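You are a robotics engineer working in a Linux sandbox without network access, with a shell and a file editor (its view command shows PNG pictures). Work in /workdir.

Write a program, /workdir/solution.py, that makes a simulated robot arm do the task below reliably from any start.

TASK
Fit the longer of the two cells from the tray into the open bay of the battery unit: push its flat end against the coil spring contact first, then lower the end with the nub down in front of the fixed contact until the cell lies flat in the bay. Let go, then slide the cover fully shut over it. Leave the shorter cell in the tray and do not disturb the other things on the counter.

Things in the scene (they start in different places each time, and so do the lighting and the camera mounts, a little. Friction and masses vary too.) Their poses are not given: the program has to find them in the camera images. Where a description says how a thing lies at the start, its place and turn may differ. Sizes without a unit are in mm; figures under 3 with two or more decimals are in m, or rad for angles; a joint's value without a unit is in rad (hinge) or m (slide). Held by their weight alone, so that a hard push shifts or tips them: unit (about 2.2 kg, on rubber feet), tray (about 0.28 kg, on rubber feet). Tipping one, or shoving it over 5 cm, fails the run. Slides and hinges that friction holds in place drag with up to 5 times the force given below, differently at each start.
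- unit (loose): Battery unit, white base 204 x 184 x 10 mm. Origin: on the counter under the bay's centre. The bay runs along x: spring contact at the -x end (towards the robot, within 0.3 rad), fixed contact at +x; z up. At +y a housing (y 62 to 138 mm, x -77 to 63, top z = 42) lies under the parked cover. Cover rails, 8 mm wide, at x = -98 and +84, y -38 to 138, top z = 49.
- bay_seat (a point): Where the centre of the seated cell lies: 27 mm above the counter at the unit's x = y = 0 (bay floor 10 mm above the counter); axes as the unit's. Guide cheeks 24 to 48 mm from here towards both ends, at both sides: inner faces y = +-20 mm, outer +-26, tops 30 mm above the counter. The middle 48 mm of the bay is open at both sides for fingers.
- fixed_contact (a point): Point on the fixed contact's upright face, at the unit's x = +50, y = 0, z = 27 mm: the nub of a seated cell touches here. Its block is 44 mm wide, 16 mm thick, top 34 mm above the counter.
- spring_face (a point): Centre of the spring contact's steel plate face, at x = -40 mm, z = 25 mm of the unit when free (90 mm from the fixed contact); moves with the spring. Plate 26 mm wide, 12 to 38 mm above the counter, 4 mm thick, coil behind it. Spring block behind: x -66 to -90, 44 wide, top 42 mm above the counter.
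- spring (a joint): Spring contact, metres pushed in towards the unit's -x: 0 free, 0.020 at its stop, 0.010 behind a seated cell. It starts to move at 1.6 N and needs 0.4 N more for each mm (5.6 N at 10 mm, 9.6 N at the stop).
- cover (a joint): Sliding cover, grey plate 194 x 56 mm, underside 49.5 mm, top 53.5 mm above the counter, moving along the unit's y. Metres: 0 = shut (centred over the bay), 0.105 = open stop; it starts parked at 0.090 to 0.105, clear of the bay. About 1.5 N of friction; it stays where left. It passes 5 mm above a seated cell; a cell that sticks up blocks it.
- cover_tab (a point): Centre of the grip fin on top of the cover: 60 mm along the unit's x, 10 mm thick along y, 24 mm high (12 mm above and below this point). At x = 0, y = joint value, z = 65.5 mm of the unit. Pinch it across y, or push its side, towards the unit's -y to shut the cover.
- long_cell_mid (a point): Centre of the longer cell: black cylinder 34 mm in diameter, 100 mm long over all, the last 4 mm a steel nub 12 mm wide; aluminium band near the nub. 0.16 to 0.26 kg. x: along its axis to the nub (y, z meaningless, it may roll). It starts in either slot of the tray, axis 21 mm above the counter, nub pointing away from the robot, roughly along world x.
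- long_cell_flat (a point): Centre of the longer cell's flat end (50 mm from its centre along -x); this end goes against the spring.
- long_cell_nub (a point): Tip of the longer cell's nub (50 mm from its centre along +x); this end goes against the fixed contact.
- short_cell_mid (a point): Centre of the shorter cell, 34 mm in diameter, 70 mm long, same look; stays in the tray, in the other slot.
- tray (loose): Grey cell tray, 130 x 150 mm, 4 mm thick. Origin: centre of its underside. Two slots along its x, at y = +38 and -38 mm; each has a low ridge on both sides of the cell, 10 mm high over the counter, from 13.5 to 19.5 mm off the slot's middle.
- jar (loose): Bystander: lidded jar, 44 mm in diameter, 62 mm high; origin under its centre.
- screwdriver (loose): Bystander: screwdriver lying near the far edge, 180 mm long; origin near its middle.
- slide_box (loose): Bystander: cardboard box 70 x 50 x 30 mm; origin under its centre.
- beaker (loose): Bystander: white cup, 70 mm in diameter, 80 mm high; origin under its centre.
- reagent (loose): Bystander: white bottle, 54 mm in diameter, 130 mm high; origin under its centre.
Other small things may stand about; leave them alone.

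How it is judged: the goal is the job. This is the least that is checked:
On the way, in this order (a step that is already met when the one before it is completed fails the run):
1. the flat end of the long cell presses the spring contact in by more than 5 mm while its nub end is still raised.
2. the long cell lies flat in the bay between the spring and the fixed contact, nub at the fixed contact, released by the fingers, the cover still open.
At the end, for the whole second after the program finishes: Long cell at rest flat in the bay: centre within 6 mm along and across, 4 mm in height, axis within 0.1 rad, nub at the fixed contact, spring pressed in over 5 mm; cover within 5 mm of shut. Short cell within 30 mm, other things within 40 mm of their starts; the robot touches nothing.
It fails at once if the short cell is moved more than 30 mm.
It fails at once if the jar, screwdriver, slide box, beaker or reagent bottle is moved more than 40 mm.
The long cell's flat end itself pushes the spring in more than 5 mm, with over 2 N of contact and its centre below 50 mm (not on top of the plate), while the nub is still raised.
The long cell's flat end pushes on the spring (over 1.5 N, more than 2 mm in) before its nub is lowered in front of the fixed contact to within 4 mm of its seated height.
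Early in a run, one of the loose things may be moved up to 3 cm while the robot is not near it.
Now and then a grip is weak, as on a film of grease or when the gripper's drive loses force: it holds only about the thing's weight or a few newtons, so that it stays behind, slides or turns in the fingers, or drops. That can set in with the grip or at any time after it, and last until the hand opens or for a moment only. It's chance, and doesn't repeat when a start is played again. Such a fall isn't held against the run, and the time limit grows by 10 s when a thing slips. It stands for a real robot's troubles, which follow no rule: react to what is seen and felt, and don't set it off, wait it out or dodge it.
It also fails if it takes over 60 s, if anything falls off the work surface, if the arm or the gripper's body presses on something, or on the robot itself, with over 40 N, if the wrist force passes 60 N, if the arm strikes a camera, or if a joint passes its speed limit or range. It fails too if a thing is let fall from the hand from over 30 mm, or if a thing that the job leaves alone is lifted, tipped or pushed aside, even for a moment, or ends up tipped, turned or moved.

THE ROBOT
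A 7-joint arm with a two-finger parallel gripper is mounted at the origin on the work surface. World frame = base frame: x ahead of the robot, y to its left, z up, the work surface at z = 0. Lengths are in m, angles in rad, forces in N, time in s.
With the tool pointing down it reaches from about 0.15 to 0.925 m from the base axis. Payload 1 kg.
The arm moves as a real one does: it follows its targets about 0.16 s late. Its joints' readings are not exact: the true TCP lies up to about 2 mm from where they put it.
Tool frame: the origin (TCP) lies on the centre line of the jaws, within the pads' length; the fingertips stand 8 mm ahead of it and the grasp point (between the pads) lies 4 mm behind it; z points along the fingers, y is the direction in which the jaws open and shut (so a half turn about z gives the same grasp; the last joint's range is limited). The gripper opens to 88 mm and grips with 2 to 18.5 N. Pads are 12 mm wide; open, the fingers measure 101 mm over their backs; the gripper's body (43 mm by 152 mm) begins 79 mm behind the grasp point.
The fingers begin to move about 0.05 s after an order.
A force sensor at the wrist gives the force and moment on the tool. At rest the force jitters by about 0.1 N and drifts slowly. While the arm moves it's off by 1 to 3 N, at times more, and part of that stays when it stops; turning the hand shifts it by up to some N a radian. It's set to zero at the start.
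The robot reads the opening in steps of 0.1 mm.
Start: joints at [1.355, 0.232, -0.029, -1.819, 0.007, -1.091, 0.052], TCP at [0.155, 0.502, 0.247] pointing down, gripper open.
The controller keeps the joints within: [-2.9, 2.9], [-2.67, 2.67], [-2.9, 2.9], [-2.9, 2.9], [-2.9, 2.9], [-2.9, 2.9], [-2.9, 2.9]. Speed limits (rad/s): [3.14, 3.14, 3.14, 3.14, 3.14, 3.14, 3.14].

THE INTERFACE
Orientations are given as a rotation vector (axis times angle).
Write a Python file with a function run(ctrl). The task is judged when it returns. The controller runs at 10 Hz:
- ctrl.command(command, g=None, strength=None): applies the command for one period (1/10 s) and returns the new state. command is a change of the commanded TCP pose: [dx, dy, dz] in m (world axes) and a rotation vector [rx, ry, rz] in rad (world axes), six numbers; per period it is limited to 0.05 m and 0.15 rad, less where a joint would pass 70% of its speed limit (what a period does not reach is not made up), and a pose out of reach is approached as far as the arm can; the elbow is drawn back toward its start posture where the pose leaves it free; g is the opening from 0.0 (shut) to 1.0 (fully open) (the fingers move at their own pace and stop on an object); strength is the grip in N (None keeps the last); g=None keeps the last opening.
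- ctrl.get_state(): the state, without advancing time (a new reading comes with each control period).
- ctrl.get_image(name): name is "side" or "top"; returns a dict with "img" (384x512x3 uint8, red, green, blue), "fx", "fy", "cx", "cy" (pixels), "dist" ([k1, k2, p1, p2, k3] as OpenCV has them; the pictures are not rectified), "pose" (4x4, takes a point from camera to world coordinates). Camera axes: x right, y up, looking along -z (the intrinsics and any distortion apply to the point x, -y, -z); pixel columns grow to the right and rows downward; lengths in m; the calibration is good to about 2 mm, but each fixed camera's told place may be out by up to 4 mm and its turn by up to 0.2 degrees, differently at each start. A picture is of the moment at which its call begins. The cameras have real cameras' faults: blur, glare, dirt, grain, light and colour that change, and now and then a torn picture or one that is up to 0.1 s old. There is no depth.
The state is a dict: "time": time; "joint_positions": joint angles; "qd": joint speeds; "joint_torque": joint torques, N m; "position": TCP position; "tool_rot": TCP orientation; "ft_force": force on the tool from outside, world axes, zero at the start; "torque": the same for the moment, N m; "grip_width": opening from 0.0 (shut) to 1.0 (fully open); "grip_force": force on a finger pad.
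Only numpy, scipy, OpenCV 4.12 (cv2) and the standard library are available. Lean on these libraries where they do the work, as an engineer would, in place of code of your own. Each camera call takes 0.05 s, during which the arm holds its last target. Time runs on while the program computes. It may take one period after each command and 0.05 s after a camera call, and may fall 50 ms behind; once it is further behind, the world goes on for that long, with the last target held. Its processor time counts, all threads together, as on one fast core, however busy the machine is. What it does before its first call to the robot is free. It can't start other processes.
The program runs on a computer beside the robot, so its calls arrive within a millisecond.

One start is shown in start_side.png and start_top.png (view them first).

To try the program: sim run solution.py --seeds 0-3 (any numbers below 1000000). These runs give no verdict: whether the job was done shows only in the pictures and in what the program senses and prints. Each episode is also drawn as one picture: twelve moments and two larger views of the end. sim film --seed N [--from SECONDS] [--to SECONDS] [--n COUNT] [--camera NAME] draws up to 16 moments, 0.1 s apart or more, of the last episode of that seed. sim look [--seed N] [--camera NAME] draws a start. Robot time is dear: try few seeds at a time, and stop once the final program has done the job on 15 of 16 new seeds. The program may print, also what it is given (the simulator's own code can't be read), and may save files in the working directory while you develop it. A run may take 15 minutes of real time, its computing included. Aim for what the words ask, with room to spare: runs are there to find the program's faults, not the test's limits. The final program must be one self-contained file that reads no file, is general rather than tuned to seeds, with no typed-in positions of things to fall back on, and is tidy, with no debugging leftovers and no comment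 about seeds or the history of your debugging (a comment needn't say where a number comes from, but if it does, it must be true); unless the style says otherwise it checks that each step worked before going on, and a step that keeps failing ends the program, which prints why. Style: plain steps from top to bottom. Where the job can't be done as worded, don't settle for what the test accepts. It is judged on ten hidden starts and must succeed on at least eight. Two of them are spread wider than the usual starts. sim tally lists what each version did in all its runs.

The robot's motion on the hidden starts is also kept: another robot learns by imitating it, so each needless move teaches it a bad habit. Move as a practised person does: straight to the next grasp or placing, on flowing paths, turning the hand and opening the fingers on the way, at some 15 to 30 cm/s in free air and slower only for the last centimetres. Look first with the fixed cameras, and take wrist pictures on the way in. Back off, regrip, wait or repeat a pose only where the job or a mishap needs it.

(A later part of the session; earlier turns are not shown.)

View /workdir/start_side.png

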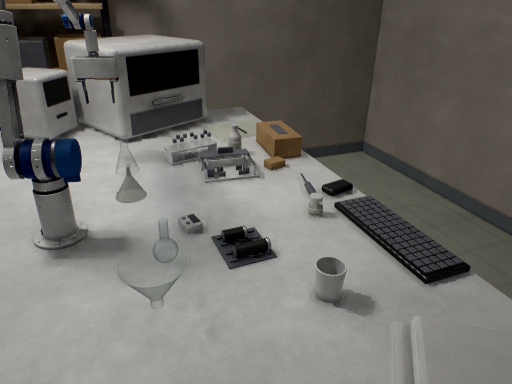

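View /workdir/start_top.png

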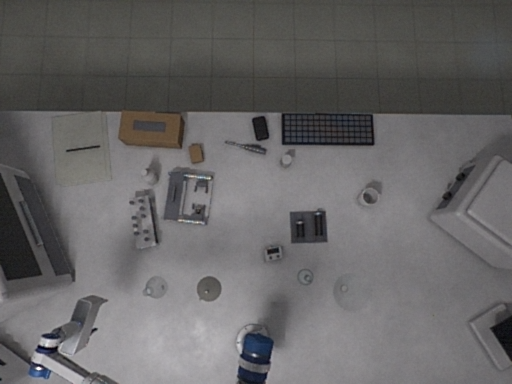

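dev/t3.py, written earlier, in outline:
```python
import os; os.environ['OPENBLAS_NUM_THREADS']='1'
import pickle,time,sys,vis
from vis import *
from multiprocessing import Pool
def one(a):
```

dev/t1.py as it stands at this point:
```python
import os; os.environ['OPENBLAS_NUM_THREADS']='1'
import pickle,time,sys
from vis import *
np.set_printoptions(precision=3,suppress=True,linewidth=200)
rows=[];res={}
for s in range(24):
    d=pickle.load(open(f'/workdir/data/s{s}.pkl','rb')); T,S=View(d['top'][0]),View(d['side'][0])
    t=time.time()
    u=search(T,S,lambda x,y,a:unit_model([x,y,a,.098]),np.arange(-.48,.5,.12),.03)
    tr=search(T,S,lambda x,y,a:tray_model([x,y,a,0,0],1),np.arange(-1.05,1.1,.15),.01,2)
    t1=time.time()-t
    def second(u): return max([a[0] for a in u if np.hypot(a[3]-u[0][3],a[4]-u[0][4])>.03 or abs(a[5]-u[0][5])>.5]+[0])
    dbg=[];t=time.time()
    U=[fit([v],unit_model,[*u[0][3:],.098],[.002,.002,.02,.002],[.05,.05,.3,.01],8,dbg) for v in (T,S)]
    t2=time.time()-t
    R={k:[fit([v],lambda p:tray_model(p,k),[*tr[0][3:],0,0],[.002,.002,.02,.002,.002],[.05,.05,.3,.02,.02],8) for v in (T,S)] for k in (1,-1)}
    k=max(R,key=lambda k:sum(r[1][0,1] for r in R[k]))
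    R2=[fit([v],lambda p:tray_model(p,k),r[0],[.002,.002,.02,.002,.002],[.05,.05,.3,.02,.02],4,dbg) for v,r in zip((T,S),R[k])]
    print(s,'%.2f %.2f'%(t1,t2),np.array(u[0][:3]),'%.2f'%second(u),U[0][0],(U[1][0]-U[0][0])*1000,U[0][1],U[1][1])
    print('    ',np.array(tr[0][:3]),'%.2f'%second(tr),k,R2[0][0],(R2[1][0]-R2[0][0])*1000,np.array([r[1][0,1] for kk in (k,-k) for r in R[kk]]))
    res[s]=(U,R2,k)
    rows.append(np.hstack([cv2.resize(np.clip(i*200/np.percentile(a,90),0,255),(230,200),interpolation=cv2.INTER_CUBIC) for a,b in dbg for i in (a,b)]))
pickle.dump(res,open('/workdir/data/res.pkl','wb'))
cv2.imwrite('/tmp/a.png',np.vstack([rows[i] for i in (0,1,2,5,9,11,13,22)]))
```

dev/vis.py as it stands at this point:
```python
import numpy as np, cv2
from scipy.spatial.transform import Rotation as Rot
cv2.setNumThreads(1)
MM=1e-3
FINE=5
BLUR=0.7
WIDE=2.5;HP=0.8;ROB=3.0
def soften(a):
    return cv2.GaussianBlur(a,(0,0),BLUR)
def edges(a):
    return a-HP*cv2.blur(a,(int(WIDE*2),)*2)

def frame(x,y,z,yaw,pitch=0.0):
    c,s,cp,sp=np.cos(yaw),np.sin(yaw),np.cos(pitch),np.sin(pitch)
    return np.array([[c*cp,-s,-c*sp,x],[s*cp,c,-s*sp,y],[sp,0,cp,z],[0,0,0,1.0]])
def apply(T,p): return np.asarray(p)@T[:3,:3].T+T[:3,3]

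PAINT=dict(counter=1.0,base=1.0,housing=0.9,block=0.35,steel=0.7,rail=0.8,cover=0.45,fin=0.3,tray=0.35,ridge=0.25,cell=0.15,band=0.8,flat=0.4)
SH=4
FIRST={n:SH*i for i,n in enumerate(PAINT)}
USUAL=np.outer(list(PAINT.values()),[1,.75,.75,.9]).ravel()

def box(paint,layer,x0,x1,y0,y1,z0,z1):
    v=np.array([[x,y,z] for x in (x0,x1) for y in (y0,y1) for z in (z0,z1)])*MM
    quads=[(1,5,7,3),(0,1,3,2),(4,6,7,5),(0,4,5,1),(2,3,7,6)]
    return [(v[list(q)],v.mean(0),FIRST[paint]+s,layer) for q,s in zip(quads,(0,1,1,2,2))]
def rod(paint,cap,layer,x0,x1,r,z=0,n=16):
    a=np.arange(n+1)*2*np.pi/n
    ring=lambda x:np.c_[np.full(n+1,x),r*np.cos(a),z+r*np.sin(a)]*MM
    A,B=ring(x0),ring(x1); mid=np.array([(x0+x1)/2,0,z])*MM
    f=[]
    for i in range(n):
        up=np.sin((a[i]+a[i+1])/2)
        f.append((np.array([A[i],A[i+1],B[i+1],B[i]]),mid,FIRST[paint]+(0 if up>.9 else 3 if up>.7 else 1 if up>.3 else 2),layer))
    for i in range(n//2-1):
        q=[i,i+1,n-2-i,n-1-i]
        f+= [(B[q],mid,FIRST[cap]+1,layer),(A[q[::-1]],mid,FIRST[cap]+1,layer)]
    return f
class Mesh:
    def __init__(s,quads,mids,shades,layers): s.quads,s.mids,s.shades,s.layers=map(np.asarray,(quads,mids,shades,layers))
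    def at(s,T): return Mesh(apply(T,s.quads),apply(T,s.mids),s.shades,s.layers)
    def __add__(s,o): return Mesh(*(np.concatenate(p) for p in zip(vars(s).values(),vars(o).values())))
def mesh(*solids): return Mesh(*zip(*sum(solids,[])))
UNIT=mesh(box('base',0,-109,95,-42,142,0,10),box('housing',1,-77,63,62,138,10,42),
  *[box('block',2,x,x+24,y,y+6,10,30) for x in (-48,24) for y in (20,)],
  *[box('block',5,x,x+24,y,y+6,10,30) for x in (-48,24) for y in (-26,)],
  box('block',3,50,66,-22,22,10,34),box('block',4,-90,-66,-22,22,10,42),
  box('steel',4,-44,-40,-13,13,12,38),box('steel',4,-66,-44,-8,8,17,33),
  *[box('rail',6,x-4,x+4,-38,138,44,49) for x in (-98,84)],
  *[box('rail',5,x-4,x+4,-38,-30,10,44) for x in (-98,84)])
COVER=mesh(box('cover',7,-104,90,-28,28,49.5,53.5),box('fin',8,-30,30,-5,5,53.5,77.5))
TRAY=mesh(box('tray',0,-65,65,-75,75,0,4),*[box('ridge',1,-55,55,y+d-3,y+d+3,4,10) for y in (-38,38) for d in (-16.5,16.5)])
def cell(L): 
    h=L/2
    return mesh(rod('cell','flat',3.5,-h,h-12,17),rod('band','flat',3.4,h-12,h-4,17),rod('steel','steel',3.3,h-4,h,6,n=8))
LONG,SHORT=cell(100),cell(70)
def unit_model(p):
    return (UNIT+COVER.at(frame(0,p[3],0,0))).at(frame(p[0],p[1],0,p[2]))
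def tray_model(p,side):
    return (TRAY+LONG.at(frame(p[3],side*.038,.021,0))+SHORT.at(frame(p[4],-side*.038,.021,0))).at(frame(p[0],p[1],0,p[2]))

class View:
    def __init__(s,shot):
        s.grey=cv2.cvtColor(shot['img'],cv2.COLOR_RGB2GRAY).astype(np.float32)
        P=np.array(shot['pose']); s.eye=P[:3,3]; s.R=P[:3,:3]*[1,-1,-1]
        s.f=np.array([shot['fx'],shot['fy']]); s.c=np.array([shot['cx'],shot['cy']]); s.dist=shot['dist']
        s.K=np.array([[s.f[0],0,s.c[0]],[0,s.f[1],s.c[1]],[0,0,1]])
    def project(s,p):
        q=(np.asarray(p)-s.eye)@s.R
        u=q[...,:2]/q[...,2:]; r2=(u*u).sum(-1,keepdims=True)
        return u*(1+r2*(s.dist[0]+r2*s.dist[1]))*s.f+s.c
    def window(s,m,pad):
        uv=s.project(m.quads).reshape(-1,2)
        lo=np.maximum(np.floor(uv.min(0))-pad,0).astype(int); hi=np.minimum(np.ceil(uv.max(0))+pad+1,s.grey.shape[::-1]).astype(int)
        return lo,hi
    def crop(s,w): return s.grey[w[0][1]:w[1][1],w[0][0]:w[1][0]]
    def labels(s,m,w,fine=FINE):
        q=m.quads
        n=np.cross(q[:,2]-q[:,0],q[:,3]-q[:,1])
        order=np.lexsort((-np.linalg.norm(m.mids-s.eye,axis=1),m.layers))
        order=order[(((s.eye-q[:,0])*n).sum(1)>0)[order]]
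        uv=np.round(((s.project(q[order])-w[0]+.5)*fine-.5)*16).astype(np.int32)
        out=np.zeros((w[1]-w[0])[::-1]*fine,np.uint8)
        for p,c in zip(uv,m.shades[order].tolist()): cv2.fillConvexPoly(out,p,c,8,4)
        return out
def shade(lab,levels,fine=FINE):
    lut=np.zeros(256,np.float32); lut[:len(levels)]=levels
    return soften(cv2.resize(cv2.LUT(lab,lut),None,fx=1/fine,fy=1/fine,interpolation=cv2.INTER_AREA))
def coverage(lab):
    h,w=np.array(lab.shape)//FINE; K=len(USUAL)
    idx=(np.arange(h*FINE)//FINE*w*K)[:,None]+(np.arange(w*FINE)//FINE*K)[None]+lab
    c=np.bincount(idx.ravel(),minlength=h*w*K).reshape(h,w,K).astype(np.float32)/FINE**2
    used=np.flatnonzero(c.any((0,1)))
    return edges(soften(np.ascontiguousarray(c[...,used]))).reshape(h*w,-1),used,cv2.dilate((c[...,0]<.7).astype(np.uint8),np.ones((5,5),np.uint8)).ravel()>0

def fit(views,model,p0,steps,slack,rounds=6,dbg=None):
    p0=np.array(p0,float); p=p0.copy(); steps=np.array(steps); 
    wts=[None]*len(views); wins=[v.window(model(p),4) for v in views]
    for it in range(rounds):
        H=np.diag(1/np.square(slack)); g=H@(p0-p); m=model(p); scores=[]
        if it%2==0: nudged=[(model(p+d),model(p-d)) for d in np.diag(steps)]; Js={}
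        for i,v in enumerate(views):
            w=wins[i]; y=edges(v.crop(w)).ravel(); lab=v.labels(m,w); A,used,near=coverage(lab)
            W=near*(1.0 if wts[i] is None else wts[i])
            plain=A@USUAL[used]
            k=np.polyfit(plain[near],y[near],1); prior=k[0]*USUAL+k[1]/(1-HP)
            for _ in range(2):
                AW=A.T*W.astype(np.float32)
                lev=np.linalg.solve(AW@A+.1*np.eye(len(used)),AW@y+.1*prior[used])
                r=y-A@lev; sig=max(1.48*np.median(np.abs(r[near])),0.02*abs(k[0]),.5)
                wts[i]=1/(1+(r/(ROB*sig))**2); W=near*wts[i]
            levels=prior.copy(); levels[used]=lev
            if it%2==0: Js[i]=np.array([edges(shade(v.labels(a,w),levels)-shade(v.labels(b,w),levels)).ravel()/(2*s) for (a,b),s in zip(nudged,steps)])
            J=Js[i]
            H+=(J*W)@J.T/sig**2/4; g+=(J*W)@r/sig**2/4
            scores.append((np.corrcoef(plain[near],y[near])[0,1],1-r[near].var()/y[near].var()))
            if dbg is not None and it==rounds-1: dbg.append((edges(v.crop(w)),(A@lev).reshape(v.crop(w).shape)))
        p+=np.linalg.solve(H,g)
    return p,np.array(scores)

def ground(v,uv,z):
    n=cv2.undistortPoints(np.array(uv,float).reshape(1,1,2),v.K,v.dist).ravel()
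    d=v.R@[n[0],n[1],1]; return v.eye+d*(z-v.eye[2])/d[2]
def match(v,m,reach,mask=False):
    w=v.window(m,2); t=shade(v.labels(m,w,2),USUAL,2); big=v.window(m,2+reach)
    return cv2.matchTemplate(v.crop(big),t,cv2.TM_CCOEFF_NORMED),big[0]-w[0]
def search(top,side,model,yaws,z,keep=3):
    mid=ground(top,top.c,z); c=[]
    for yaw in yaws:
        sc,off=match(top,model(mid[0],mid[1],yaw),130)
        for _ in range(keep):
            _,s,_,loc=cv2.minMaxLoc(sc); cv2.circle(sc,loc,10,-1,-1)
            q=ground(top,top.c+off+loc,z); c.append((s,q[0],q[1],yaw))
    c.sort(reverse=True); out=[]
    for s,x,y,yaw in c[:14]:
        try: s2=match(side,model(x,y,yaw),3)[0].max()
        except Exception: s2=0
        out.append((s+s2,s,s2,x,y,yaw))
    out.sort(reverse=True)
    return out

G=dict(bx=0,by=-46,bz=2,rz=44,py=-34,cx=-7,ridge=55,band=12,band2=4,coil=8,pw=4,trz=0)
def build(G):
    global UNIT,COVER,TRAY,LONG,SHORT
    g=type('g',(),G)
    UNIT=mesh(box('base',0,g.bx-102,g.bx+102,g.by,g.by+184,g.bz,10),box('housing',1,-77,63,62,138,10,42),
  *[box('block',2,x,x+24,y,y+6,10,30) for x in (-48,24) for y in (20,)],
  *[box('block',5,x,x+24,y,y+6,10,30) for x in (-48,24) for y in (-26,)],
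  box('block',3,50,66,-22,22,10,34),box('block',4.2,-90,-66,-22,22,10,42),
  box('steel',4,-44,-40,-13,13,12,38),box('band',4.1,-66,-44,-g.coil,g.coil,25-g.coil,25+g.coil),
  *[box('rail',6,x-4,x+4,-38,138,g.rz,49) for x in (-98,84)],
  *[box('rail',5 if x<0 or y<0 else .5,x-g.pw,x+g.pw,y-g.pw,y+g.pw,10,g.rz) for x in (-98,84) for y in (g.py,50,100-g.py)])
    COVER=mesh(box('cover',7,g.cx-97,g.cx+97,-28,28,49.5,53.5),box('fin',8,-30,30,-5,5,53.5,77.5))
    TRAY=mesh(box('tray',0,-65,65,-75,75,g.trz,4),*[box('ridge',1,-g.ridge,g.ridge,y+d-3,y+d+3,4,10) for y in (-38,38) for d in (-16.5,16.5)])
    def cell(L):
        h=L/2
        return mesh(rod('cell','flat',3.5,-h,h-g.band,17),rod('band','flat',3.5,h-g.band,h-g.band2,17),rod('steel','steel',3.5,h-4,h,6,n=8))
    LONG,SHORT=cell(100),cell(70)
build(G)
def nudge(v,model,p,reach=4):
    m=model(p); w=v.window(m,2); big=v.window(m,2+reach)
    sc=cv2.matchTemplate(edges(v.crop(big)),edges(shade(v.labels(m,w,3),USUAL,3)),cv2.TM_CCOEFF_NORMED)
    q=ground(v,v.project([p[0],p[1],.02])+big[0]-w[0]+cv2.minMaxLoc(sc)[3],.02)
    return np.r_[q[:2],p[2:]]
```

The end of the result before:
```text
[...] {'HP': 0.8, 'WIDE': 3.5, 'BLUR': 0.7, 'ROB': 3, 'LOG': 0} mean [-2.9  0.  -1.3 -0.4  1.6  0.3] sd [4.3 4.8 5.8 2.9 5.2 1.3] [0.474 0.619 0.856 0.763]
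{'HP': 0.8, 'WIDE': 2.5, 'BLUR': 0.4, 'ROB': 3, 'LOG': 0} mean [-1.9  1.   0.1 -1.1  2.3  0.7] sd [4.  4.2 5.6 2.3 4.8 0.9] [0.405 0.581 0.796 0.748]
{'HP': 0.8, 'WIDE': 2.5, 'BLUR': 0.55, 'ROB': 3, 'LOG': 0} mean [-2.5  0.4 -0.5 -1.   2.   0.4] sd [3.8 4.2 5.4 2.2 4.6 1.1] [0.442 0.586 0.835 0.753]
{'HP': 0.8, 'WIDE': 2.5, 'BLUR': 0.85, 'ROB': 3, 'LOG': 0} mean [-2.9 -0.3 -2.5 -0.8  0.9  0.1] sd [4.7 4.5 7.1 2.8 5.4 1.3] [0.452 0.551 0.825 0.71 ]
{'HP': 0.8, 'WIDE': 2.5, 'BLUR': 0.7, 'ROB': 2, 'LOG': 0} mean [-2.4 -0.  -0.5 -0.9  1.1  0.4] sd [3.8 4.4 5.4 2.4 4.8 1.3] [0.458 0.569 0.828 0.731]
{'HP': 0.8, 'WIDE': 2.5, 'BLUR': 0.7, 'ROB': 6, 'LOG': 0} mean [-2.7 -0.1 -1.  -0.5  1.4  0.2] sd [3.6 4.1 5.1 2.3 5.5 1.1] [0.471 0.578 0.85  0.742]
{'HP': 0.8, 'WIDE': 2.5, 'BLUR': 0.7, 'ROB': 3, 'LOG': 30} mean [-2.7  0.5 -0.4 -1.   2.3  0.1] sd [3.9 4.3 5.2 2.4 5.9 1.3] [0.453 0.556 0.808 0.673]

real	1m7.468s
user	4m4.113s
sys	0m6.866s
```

```bash
cd /workdir/dev; sed -i "s/^G=dict(.*/G=dict(bx=-2,by=-46,bz=2,rz=43,py=-33,cx=-7,ridge=55,band=13,band2=6,coil=10,pw=4,trz=1)/; s/^BLUR=0.7/BLUR=0.6/; s/HP=0.8;ROB=3.0/HP=0.9;ROB=4.0/; s/rod('steel','steel',3.5,h-4/rod('cell','flat',3.5,h-6,h-4,17),rod('steel','steel',3.5,h-4/" vis.py; cat > t4.py <<'E'
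from t3 import *
rows=[];E=[]
for s in range(24):
    d=D[s]; U,R,k=res[s]; tm=lambda p:tray_model(p,k); o=[];dbg=[]
    for i in (0,1):
        T,S=View(d['top'][i]),View(d['side'][i])
        u=[fit([v],unit_model,nudge(v,unit_model,np.r_[U[0][0][:3],.098]),[.002,.002,.02,.002],[.05,.05,.3,.01],8,dbg)[0] for v in (T,S)]
        r=[fit([v],tm,nudge(v,tm,R[0][0]),[.002,.002,.02,.002,.002],[.05,.05,.3,.02,.02],8)[0] for v in (T,S)]
        o.append((u,r))
    px=lambda a,z:S.project([*a[1][:2],z])-S.project([*a[0][:2],z])
    E.append(np.r_[px(u,.03),px(r,.01)])
    print(s,u[0][:3],r[0][:3],px(u,.03).round(1),px(r,.01).round(1),'rep',np.concatenate([(o[0][j][c]-o[1][j][c])[:2]*1e3 for j in (0,1) for c in (0,1)]).round(1))
    rows.append(np.hstack([cv2.resize(np.clip(128+(i-a.mean())*45/a.std(),0,255),(230,230),interpolation=cv2.INTER_CUBIC) for a,b in dbg[:2] for i in (a,b)]))
E=np.array(E);print(E.mean(0),E.std(0),(E[:,:2]-E[:,2:]).std(0))
cv2.imwrite('/tmp/a.png',np.vstack([np.hstack(rows[i:i+2]) for i in range(0,12,2)]))
E
python3 t4.py
```

View /tmp/a.png

```text
0 [ 0.583 -0.005 -0.289] [ 0.531 -0.189  0.092] [-0.8  0.7] [-0.7  1.4] rep [-0.  -0.1 -0.  -0.  -0.  -0.  -0.  -0. ]
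1 [0.624 0.124 0.271] [ 0.592 -0.227 -0.194] [2.1 1.4] [3.  2.6] rep [ 0.  0. -0.  0. -0.  0.  0.  0.]
2 [ 0.608  0.033 -0.237] [ 0.531 -0.132 -0.205] [-1.7 -0.8] [-1.4 -0.4] rep [ 0.  -0.7  0.   0.   0.  -0.4  0.   0. ]
3 [0.586 0.008 0.055] [ 0.569 -0.221 -0.079] [-0.5  0.6] [-0.2  0.4] rep [-0.   0.   0.   0.1 -0.   0.  -0.   0. ]
4 [ 0.517  0.049 -0.248] [ 0.469 -0.216 -0.095] [-3.   0.1] [0.4 0.4] rep [ 0.3 -0.2 -0.  -0.1  0.  -0.   0.1 -0. ]
5 [ 0.573  0.098 -0.132] [ 0.531 -0.273 -0.203] [-0.3 -0.7] [ 0.5 -0.1] rep [ 0.  -0.1 -0.   0.1 -0.   0.  -0.2  0.1]
6 [ 0.615  0.063 -0.077] [ 0.607 -0.122  0.382] [ 0.9 -0.7] [ 0.2 -0.7] rep [-0.3 -0.1  0.  -0.   0.   0.1  0.   0. ]
7 [ 0.557  0.188 -0.163] [ 0.426 -0.269  0.462] [-1.4 -0.4] [-1.2 -0.3] rep [-0.  -0.   0.   0.1  0.  -0.  -0.2 -0. ]
8 [0.531 0.07  0.171] [ 0.568 -0.203 -0.193] [-3.1  2.6] [0.  1.4] rep [-0.  -0.1  0.   0.2 -0.  -0.1 -0.   0. ]
9 [ 0.622 -0.043  0.169] [ 0.62 -0.22  0.7 ] [-3.9  0.2] [-2.9  0.7] rep [-0.5  0.1 -0.   0.  -0.2  0.4  0.  -0.1]
10 [ 0.588  0.044 -0.209] [ 0.506 -0.192  0.128] [-2.6 -1.2] [-0.5 -0.9] rep [-0.2  0.2  0.  -0.  -0.   0.   0.  -0.1]
11 [ 0.5    0.159 -0.281] [ 0.379 -0.279 -0.729] [ 1.2 -0.7] [ 1.5 -0.9] rep [ 0.1 -0.2 -0.1 -0.2 -0.5  0.   0.2 -0.4]
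12 [ 0.445  0.186 -0.19 ] [ 0.539 -0.294 -0.547] [-2.3  0.8] [-1.9 -0. ] rep [ 0.   0.   0.1  0.1 -0.1 -0.1  0.  -0. ]
13 [ 0.659 -0.016 -0.142] [ 0.581 -0.214 -0.63 ] [-1.7  0.1] [-1.5  0.4] rep [-0.1 -0.1 -0.  -0.  -0.1 -0.1 -0.   0. ]
14 [0.491 0.125 0.219] [ 0.598 -0.315 -0.101] [1.  1.2] [0.6 1.4] rep [ 0.  0.  0.  0.  0.  0. -0.  0.]
15 [ 0.46   0.132 -0.274] [ 0.528 -0.302  0.127] [1.  0.9] [0.2 1.2] rep [ 0.5 -0.1  0.   0.   0.1  0.  -0.1  0. ]
16 [ 0.554  0.12  -0.091] [ 0.45  -0.361  0.503] [-0.3 -0.1] [ 0.4 -0.8] rep [-0.   0.2  0.   0.   0.   0.   0.   0. ]
17 [ 0.534 -0.057 -0.059] [ 0.492 -0.219  0.2  ] [-1.5  0.5] [1.8 0.7] rep [ 0.  -0.  -0.   0.1 -0.   0.   0.1 -0.1]
18 [ 0.438  0.142 -0.252] [ 0.503 -0.265  0.147] [-1.1 -1.2] [-0.2 -0.6] rep [-0.  -0.1 -0.   0.1  0.   0.   0.   0.1]
19 [ 0.56   0.046 -0.259] [ 0.443 -0.332  0.124] [-0.3  0.5] [-0.6  0.7] rep [-0.  -0.  -0.   0.   0.1 -0.   0.   0. ]
20 [0.497 0.081 0.013] [ 0.496 -0.237  0.243] [-0.1  0.7] [0.1 0.4] rep [ 0.2  0.  -0.  -0.  -0.   0.   0.  -0. ]
21 [ 0.551  0.154 -0.247] [ 0.493 -0.313 -0.851] [-1.   1.6] [-0.7  3.3] rep [ 0.   0.   0.   0.   0.1 -0.   0.1  0.2]
22 [0.581 0.075 0.084] [ 0.562 -0.316  0.547] [ 0.1 -0.6] [ 0.6 -0.2] rep [-0.8 -0.1  0.   0.  -0.1 -0.   0.   0. ]
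23 [ 0.618  0.141 -0.231] [ 0.533 -0.174 -0.521] [-2.   0.6] [-1.5  0.8] rep [ 0.   0.1 -0.  -0.1 -0.   0.   0.  -0. ]
[-0.895  0.26  -0.164  0.461] [1.483 0.923 1.231 1.047] [1.128 0.597]
[ WARN:0@6.767] global loadsave.cpp:1063 imwrite_ Unsupported depth image for selected encoder is fallbacked to CV_8U.
```

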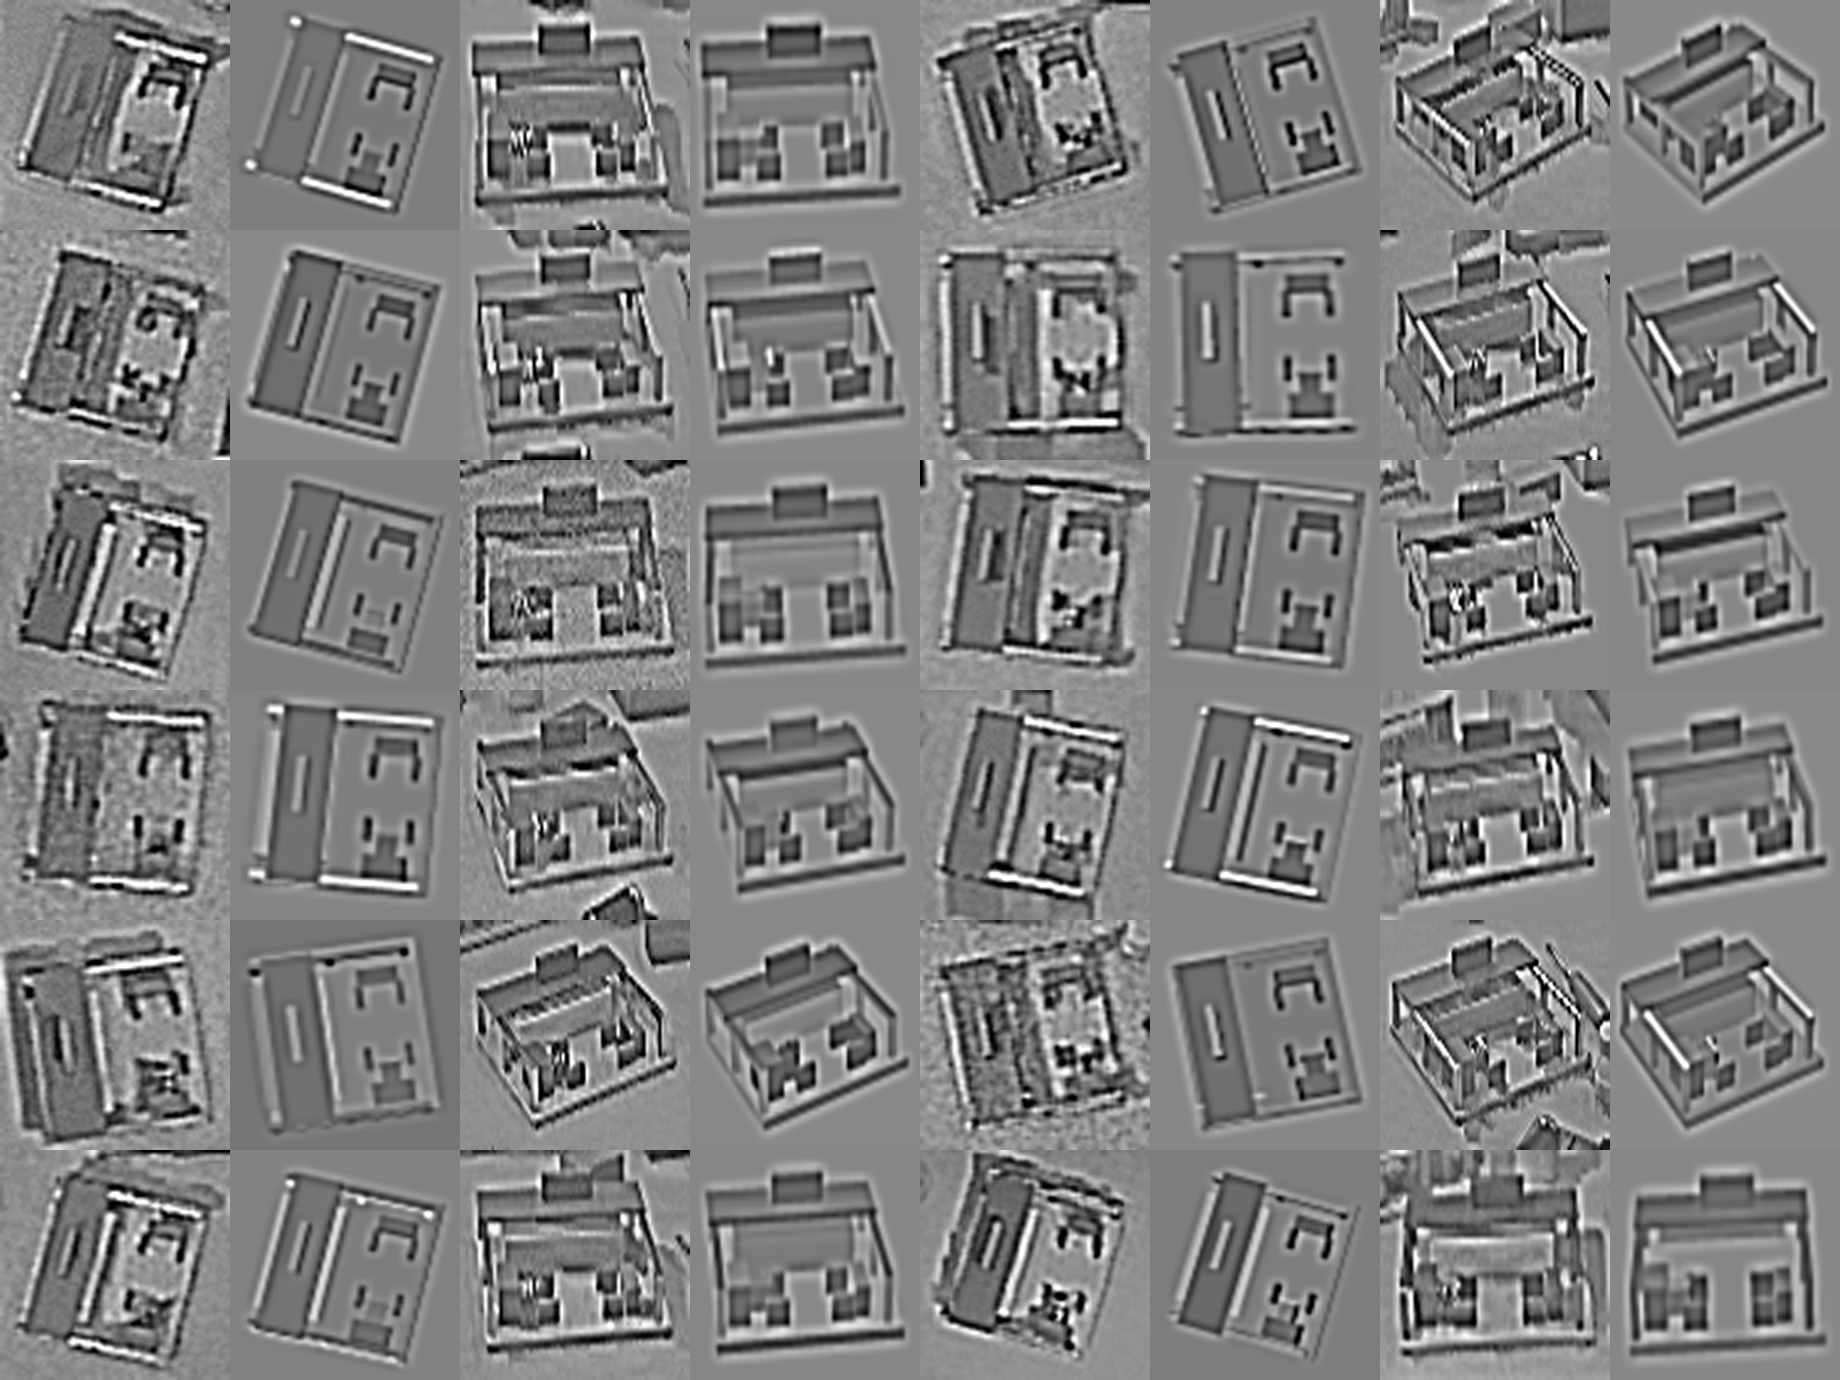

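```bash
cd /workdir/dev; cat > t4.py <<'E'
from t3 import *
rows=[];E=[]
def sub(m,keep): return Mesh(*(a[keep] for a in vars(m).values()))
BAY=sub(vis.UNIT,np.isin(vis.UNIT.shades//4*4,[FIRST[n] for n in ('block','steel','band')]))
BAY.shades[BAY.shades//4*4!=FIRST['block']]=FIRST['flat']
bay=lambda p:BAY.at(frame(p[0],p[1],0,p[2]))
for s in range(24):
    d=D[s]; U,R,k=res[s]; tm=lambda p:tray_model(p,k); o=[];dbg=[]
    T,S=View(d['top'][0]),View(d['side'][0])
    p0=search(T,S,lambda x,y,a:unit_model([x,y,a,.098]),np.arange(-.48,.5,.12),.03)[0][3:]
    b=[fit([v],bay,nudge(v,bay,p0,6),[.002,.002,.02],[.05,.05,.3],6)[0] for v in (T,S)]
    u=[fit([v],unit_model,np.r_[p,.098],[.002,.002,.02,.002],[.05,.05,.3,.01],8,dbg)[0] for v,p in zip((T,S),b)]
    r=[fit([v],tm,nudge(v,tm,R[0][0]),[.002,.002,.02,.002,.002],[.05,.05,.3,.02,.02],8)[0] for v in (T,S)]
    px=lambda a,z:S.project([*a[1][:2],z])-S.project([*a[0][:2],z])
    E.append(np.r_[px(u,.03),px(r,.01),px(b,.03)])
    print(s,np.array(p0),u[0][:3],px(b,.03).round(1),px(u,.03).round(1),px(r,.01).round(1),'b-u',np.concatenate([(b[c]-u[c][:3])*1e3 for c in (0,1)]).round(1),((u[1]-u[0])[2:]*1e3).round(1))
    ims=[]
    for v,p in zip((T,S),u):
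        w=v.window(unit_model(p),3); c=v.crop(w); im=cv2.cvtColor(np.clip(cv2.resize(c*200/np.percentile(c,90),None,fx=7,fy=7,interpolation=cv2.INTER_CUBIC),0,255).astype(np.uint8),cv2.COLOR_GRAY2BGR)
        m=unit_model(p); q=m.quads[m.shades%4==0]
        cv2.polylines(im,np.round((v.project(q)-w[0]+.5)*7-.5).astype(np.int32),True,(0,0,255))
        ims.append(cv2.resize(im,(460,400),interpolation=cv2.INTER_AREA))
    rows.append(np.hstack(ims))
E=np.array(E);print(E.mean(0),E.std(0),(E[:,:2]-E[:,2:4]).std(0),(E[:,4:]-E[:,2:4]).std(0))
cv2.imwrite('/tmp/a.png',np.vstack([np.hstack([rows[i],rows[j]]) for i,j in ((0,4),(8,17),(10,9),(21,1))]))
E
python3 t4.py
```

View /tmp/a.png

```text
0 [ 0.591 -0.025 -0.24 ] [ 0.583 -0.006 -0.284] [-1.5  0.6] [-0.9  0.5] [-0.7  1.4] b-u [ 1.4 -0.7 17.5 -0.8 -0.2 10.8] [-7.7 -2.4]
1 [0.626 0.12  0.24 ] [0.624 0.124 0.269] [1.7 1.4] [2.1 1.4] [3.  2.6] b-u [ 1.3  0.  -3.8  0.2  0.8  1.9] [1.6 0. ]
2 [ 0.606  0.029 -0.24 ] [ 0.608  0.033 -0.236] [-1.7 -0.6] [-1.8 -0.9] [-1.4 -0.4] b-u [ 0.7  1.7 -2.5  0.4 -0.2 11.7] [-5.4 -1.7]
3 [0.585 0.001 0.12 ] [0.586 0.008 0.052] [-0.8  0.9] [-0.5  0.6] [-0.2  0.4] b-u [-0.2 -0.2 -4.  -1.8 -1.7 17.3] [-3.3 -2.7]
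4 [ 0.518  0.053 -0.24 ] [ 0.506  0.051 -0.251] [ 0.3 -0.1] [ 0.4 -0. ] [0.5 0.4] b-u [ 0.9  1.1  8.   0.6  1.3 -7.8] [ 2.5 -2.5]
5 [ 0.579  0.088 -0.12 ] [ 0.573  0.098 -0.132] [-0.6 -0.7] [-0.3 -0.7] [ 0.4 -0.1] b-u [ 0.4 -0.1  8.  -0.5  0.1  7.4] [3.3 1.7]
6 [ 0.624  0.059 -0.12 ] [ 0.615  0.063 -0.077] [ 0.5 -0.7] [ 1.  -0.7] [ 0.2 -0.7] b-u [ 1.7 -0.   0.2  0.1  0.6  5.6] [ 1.8 -1.5]
7 [ 0.555  0.189 -0.12 ] [ 0.557  0.188 -0.164] [-0.9 -0.4] [-1.4 -0.4] [-1.3 -0.3] b-u [-1.2  0.9 -4.2  0.4  0.5 -1.6] [-2.8 -1. ]
8 [0.53  0.077 0.24 ] [0.517 0.063 0.183] [1.2 0.6] [0.2 1.1] [0.  1.4] b-u [-4.  -0.5 13.   0.2  1.3 10.9] [-9.8 -3.2]
9 [ 0.626 -0.049  0.24 ] [ 0.622 -0.043  0.163] [-3.5  0.4] [-3.9  0.2] [-2.7  0.8] b-u [ 0.2  1.5  0.7  0.5 -0.6 16.8] [ 1.9 -3. ]
10 [ 0.592  0.041 -0.24 ] [ 0.582  0.047 -0.213] [-0.9 -1. ] [-0.4 -1.2] [-0.4 -0.9] b-u [ 1.9 -0.1 -1.9 -0.1 -0.4  7.7] [3.1 0.7]
11 [ 0.51   0.157 -0.24 ] [ 0.5    0.159 -0.282] [ 1.3 -0.8] [ 1.2 -0.7] [ 1.8 -0.9] b-u [-0.3 -0.3  4.9  0.6  0.9  4.5] [-0.4  4.7]
12 [ 0.438  0.198 -0.24 ] [ 0.445  0.186 -0.19 ] [-1.7  0.5] [-2.3  0.8] [-1.9 -0. ] b-u [ -1.9  -0.6 -10.1   0.6   1.4  -6.2] [1.5 2.5]
13 [ 0.66  -0.027 -0.12 ] [ 0.659 -0.016 -0.142] [-2.   0.3] [-1.7  0.1] [-1.5  0.4] b-u [ 0.5  0.1 -3.4 -0.7 -0.4  9.5] [ 0.2 -2.1]
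14 [0.488 0.129 0.24 ] [0.491 0.125 0.218] [0.9 1.1] [1.  1.3] [0.6 1.4] b-u [-0.4 -0.8 -5.6 -0.2  0.8  7.4] [-3.7 -0.4]
15 [ 0.459  0.133 -0.24 ] [ 0.463  0.132 -0.271] [0.8 0.8] [0.1 0.9] [0.2 1.2] b-u [-2.3  0.9 -1.8  0.1  0.5  9.7] [-4.7 -1.5]
16 [ 0.553  0.122 -0.12 ] [ 0.554  0.12  -0.09 ] [-0.1 -0. ] [-0.3 -0. ] [ 0.4 -0.8] b-u [-0.3  1.3 10.9  0.1  1.1  2.9] [-1.5 -2.6]
17 [ 0.531 -0.066 -0.12 ] [ 0.526 -0.056 -0.075] [0.9 0.1] [1.  0.1] [1.9 0.7] b-u [-0.  -0.3 -6.  -0.1  0.1 -0. ] [-3.  -2.4]
18 [ 0.45   0.141 -0.24 ] [ 0.437  0.144 -0.258] [-0.9 -0.9] [-0.8 -1. ] [-0.2 -0.6] b-u [ 0.4  1.   3.5  0.   0.7 14.9] [4.1 1.9]
19 [ 0.558  0.049 -0.24 ] [ 0.56   0.046 -0.259] [-0.2  0.3] [-0.3  0.5] [-0.7  0.7] b-u [-0.3  0.1  5.7  0.5  1.4 -6.3] [1.8 1.4]
20 [0.499 0.079 0.   ] [0.497 0.082 0.01 ] [-0.2  0.8] [-0.1  0.8] [0.1 0.4] b-u [0.7 1.5 3.4 0.1 1.8 9.7] [  8.6 -17.6]
21 [ 0.545  0.15  -0.24 ] [ 0.551  0.155 -0.249] [-0.5  1.6] [-1.   1.6] [-0.7  3.3] b-u [-1.3 -0.3 -0.6  0.3 -0.8  1.1] [-4.   1.2]
22 [0.583 0.068 0.12 ] [0.584 0.076 0.093] [-0.5 -0.5] [-0.8 -0.4] [ 0.6 -0.2] b-u [ -0.8  -0.1 -16.9   0.1   0.2  10.4] [0.4 0.3]
23 [ 0.611  0.143 -0.24 ] [ 0.618  0.141 -0.232] [-1.8  0.6] [-2.   0.6] [-1.4  0.8] b-u [  0.    0.5  -2.    0.6   0.7 -17.7] [ 0.2 -1.1]
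[-0.475  0.191 -0.149  0.461 -0.434  0.17 ] [1.279 0.783 1.244 1.043 1.229 0.737] [0.498 0.527] [0.608 0.515]
```

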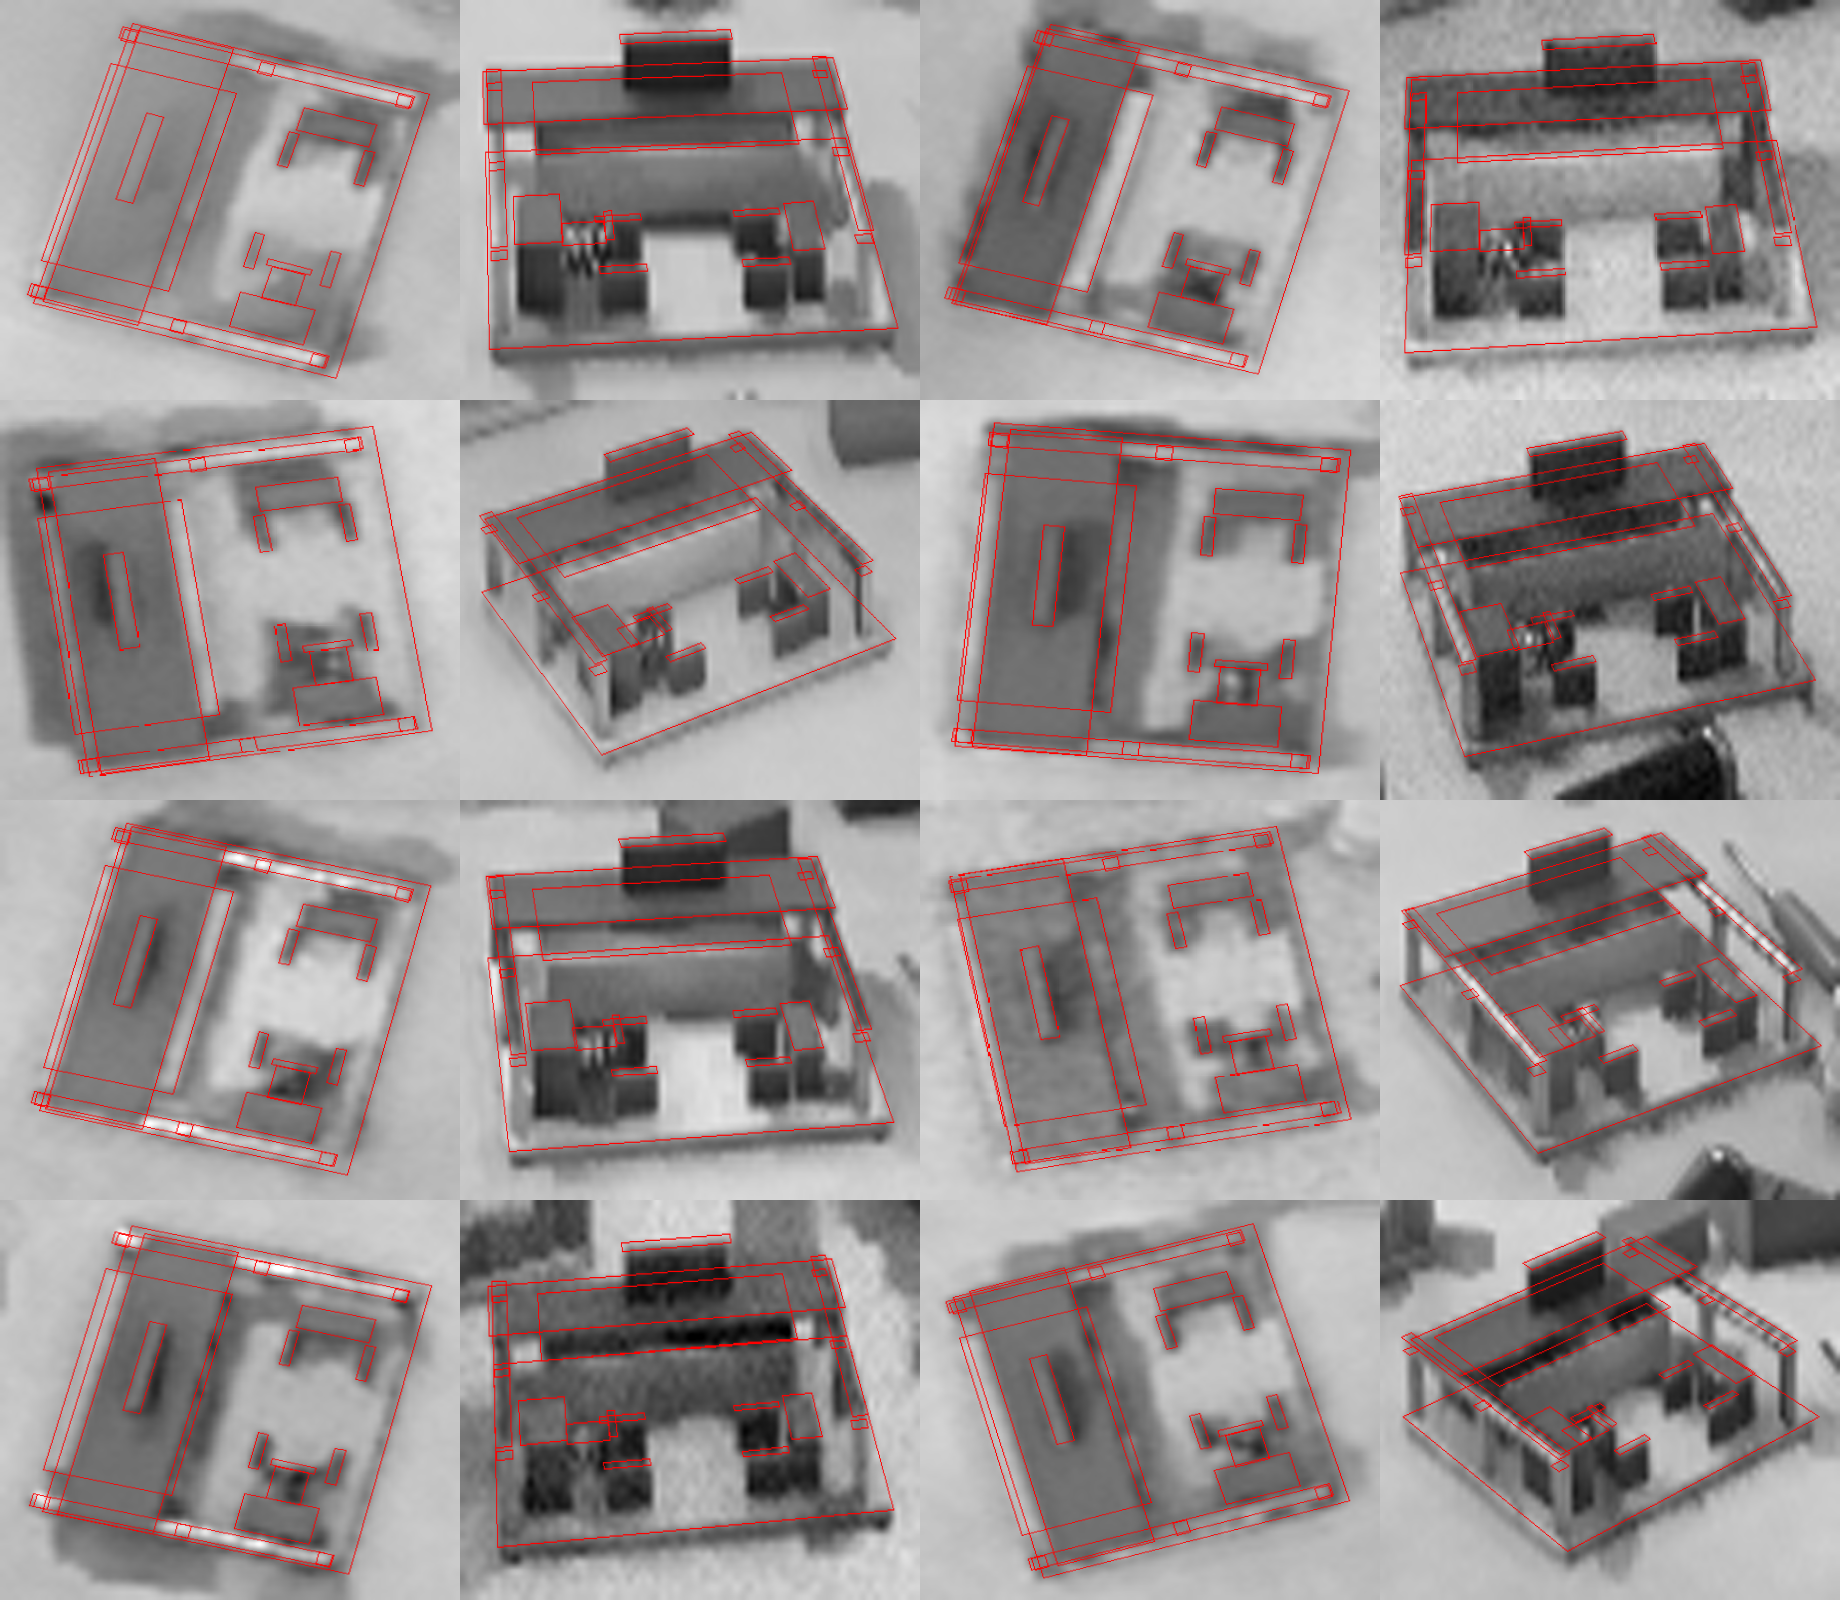

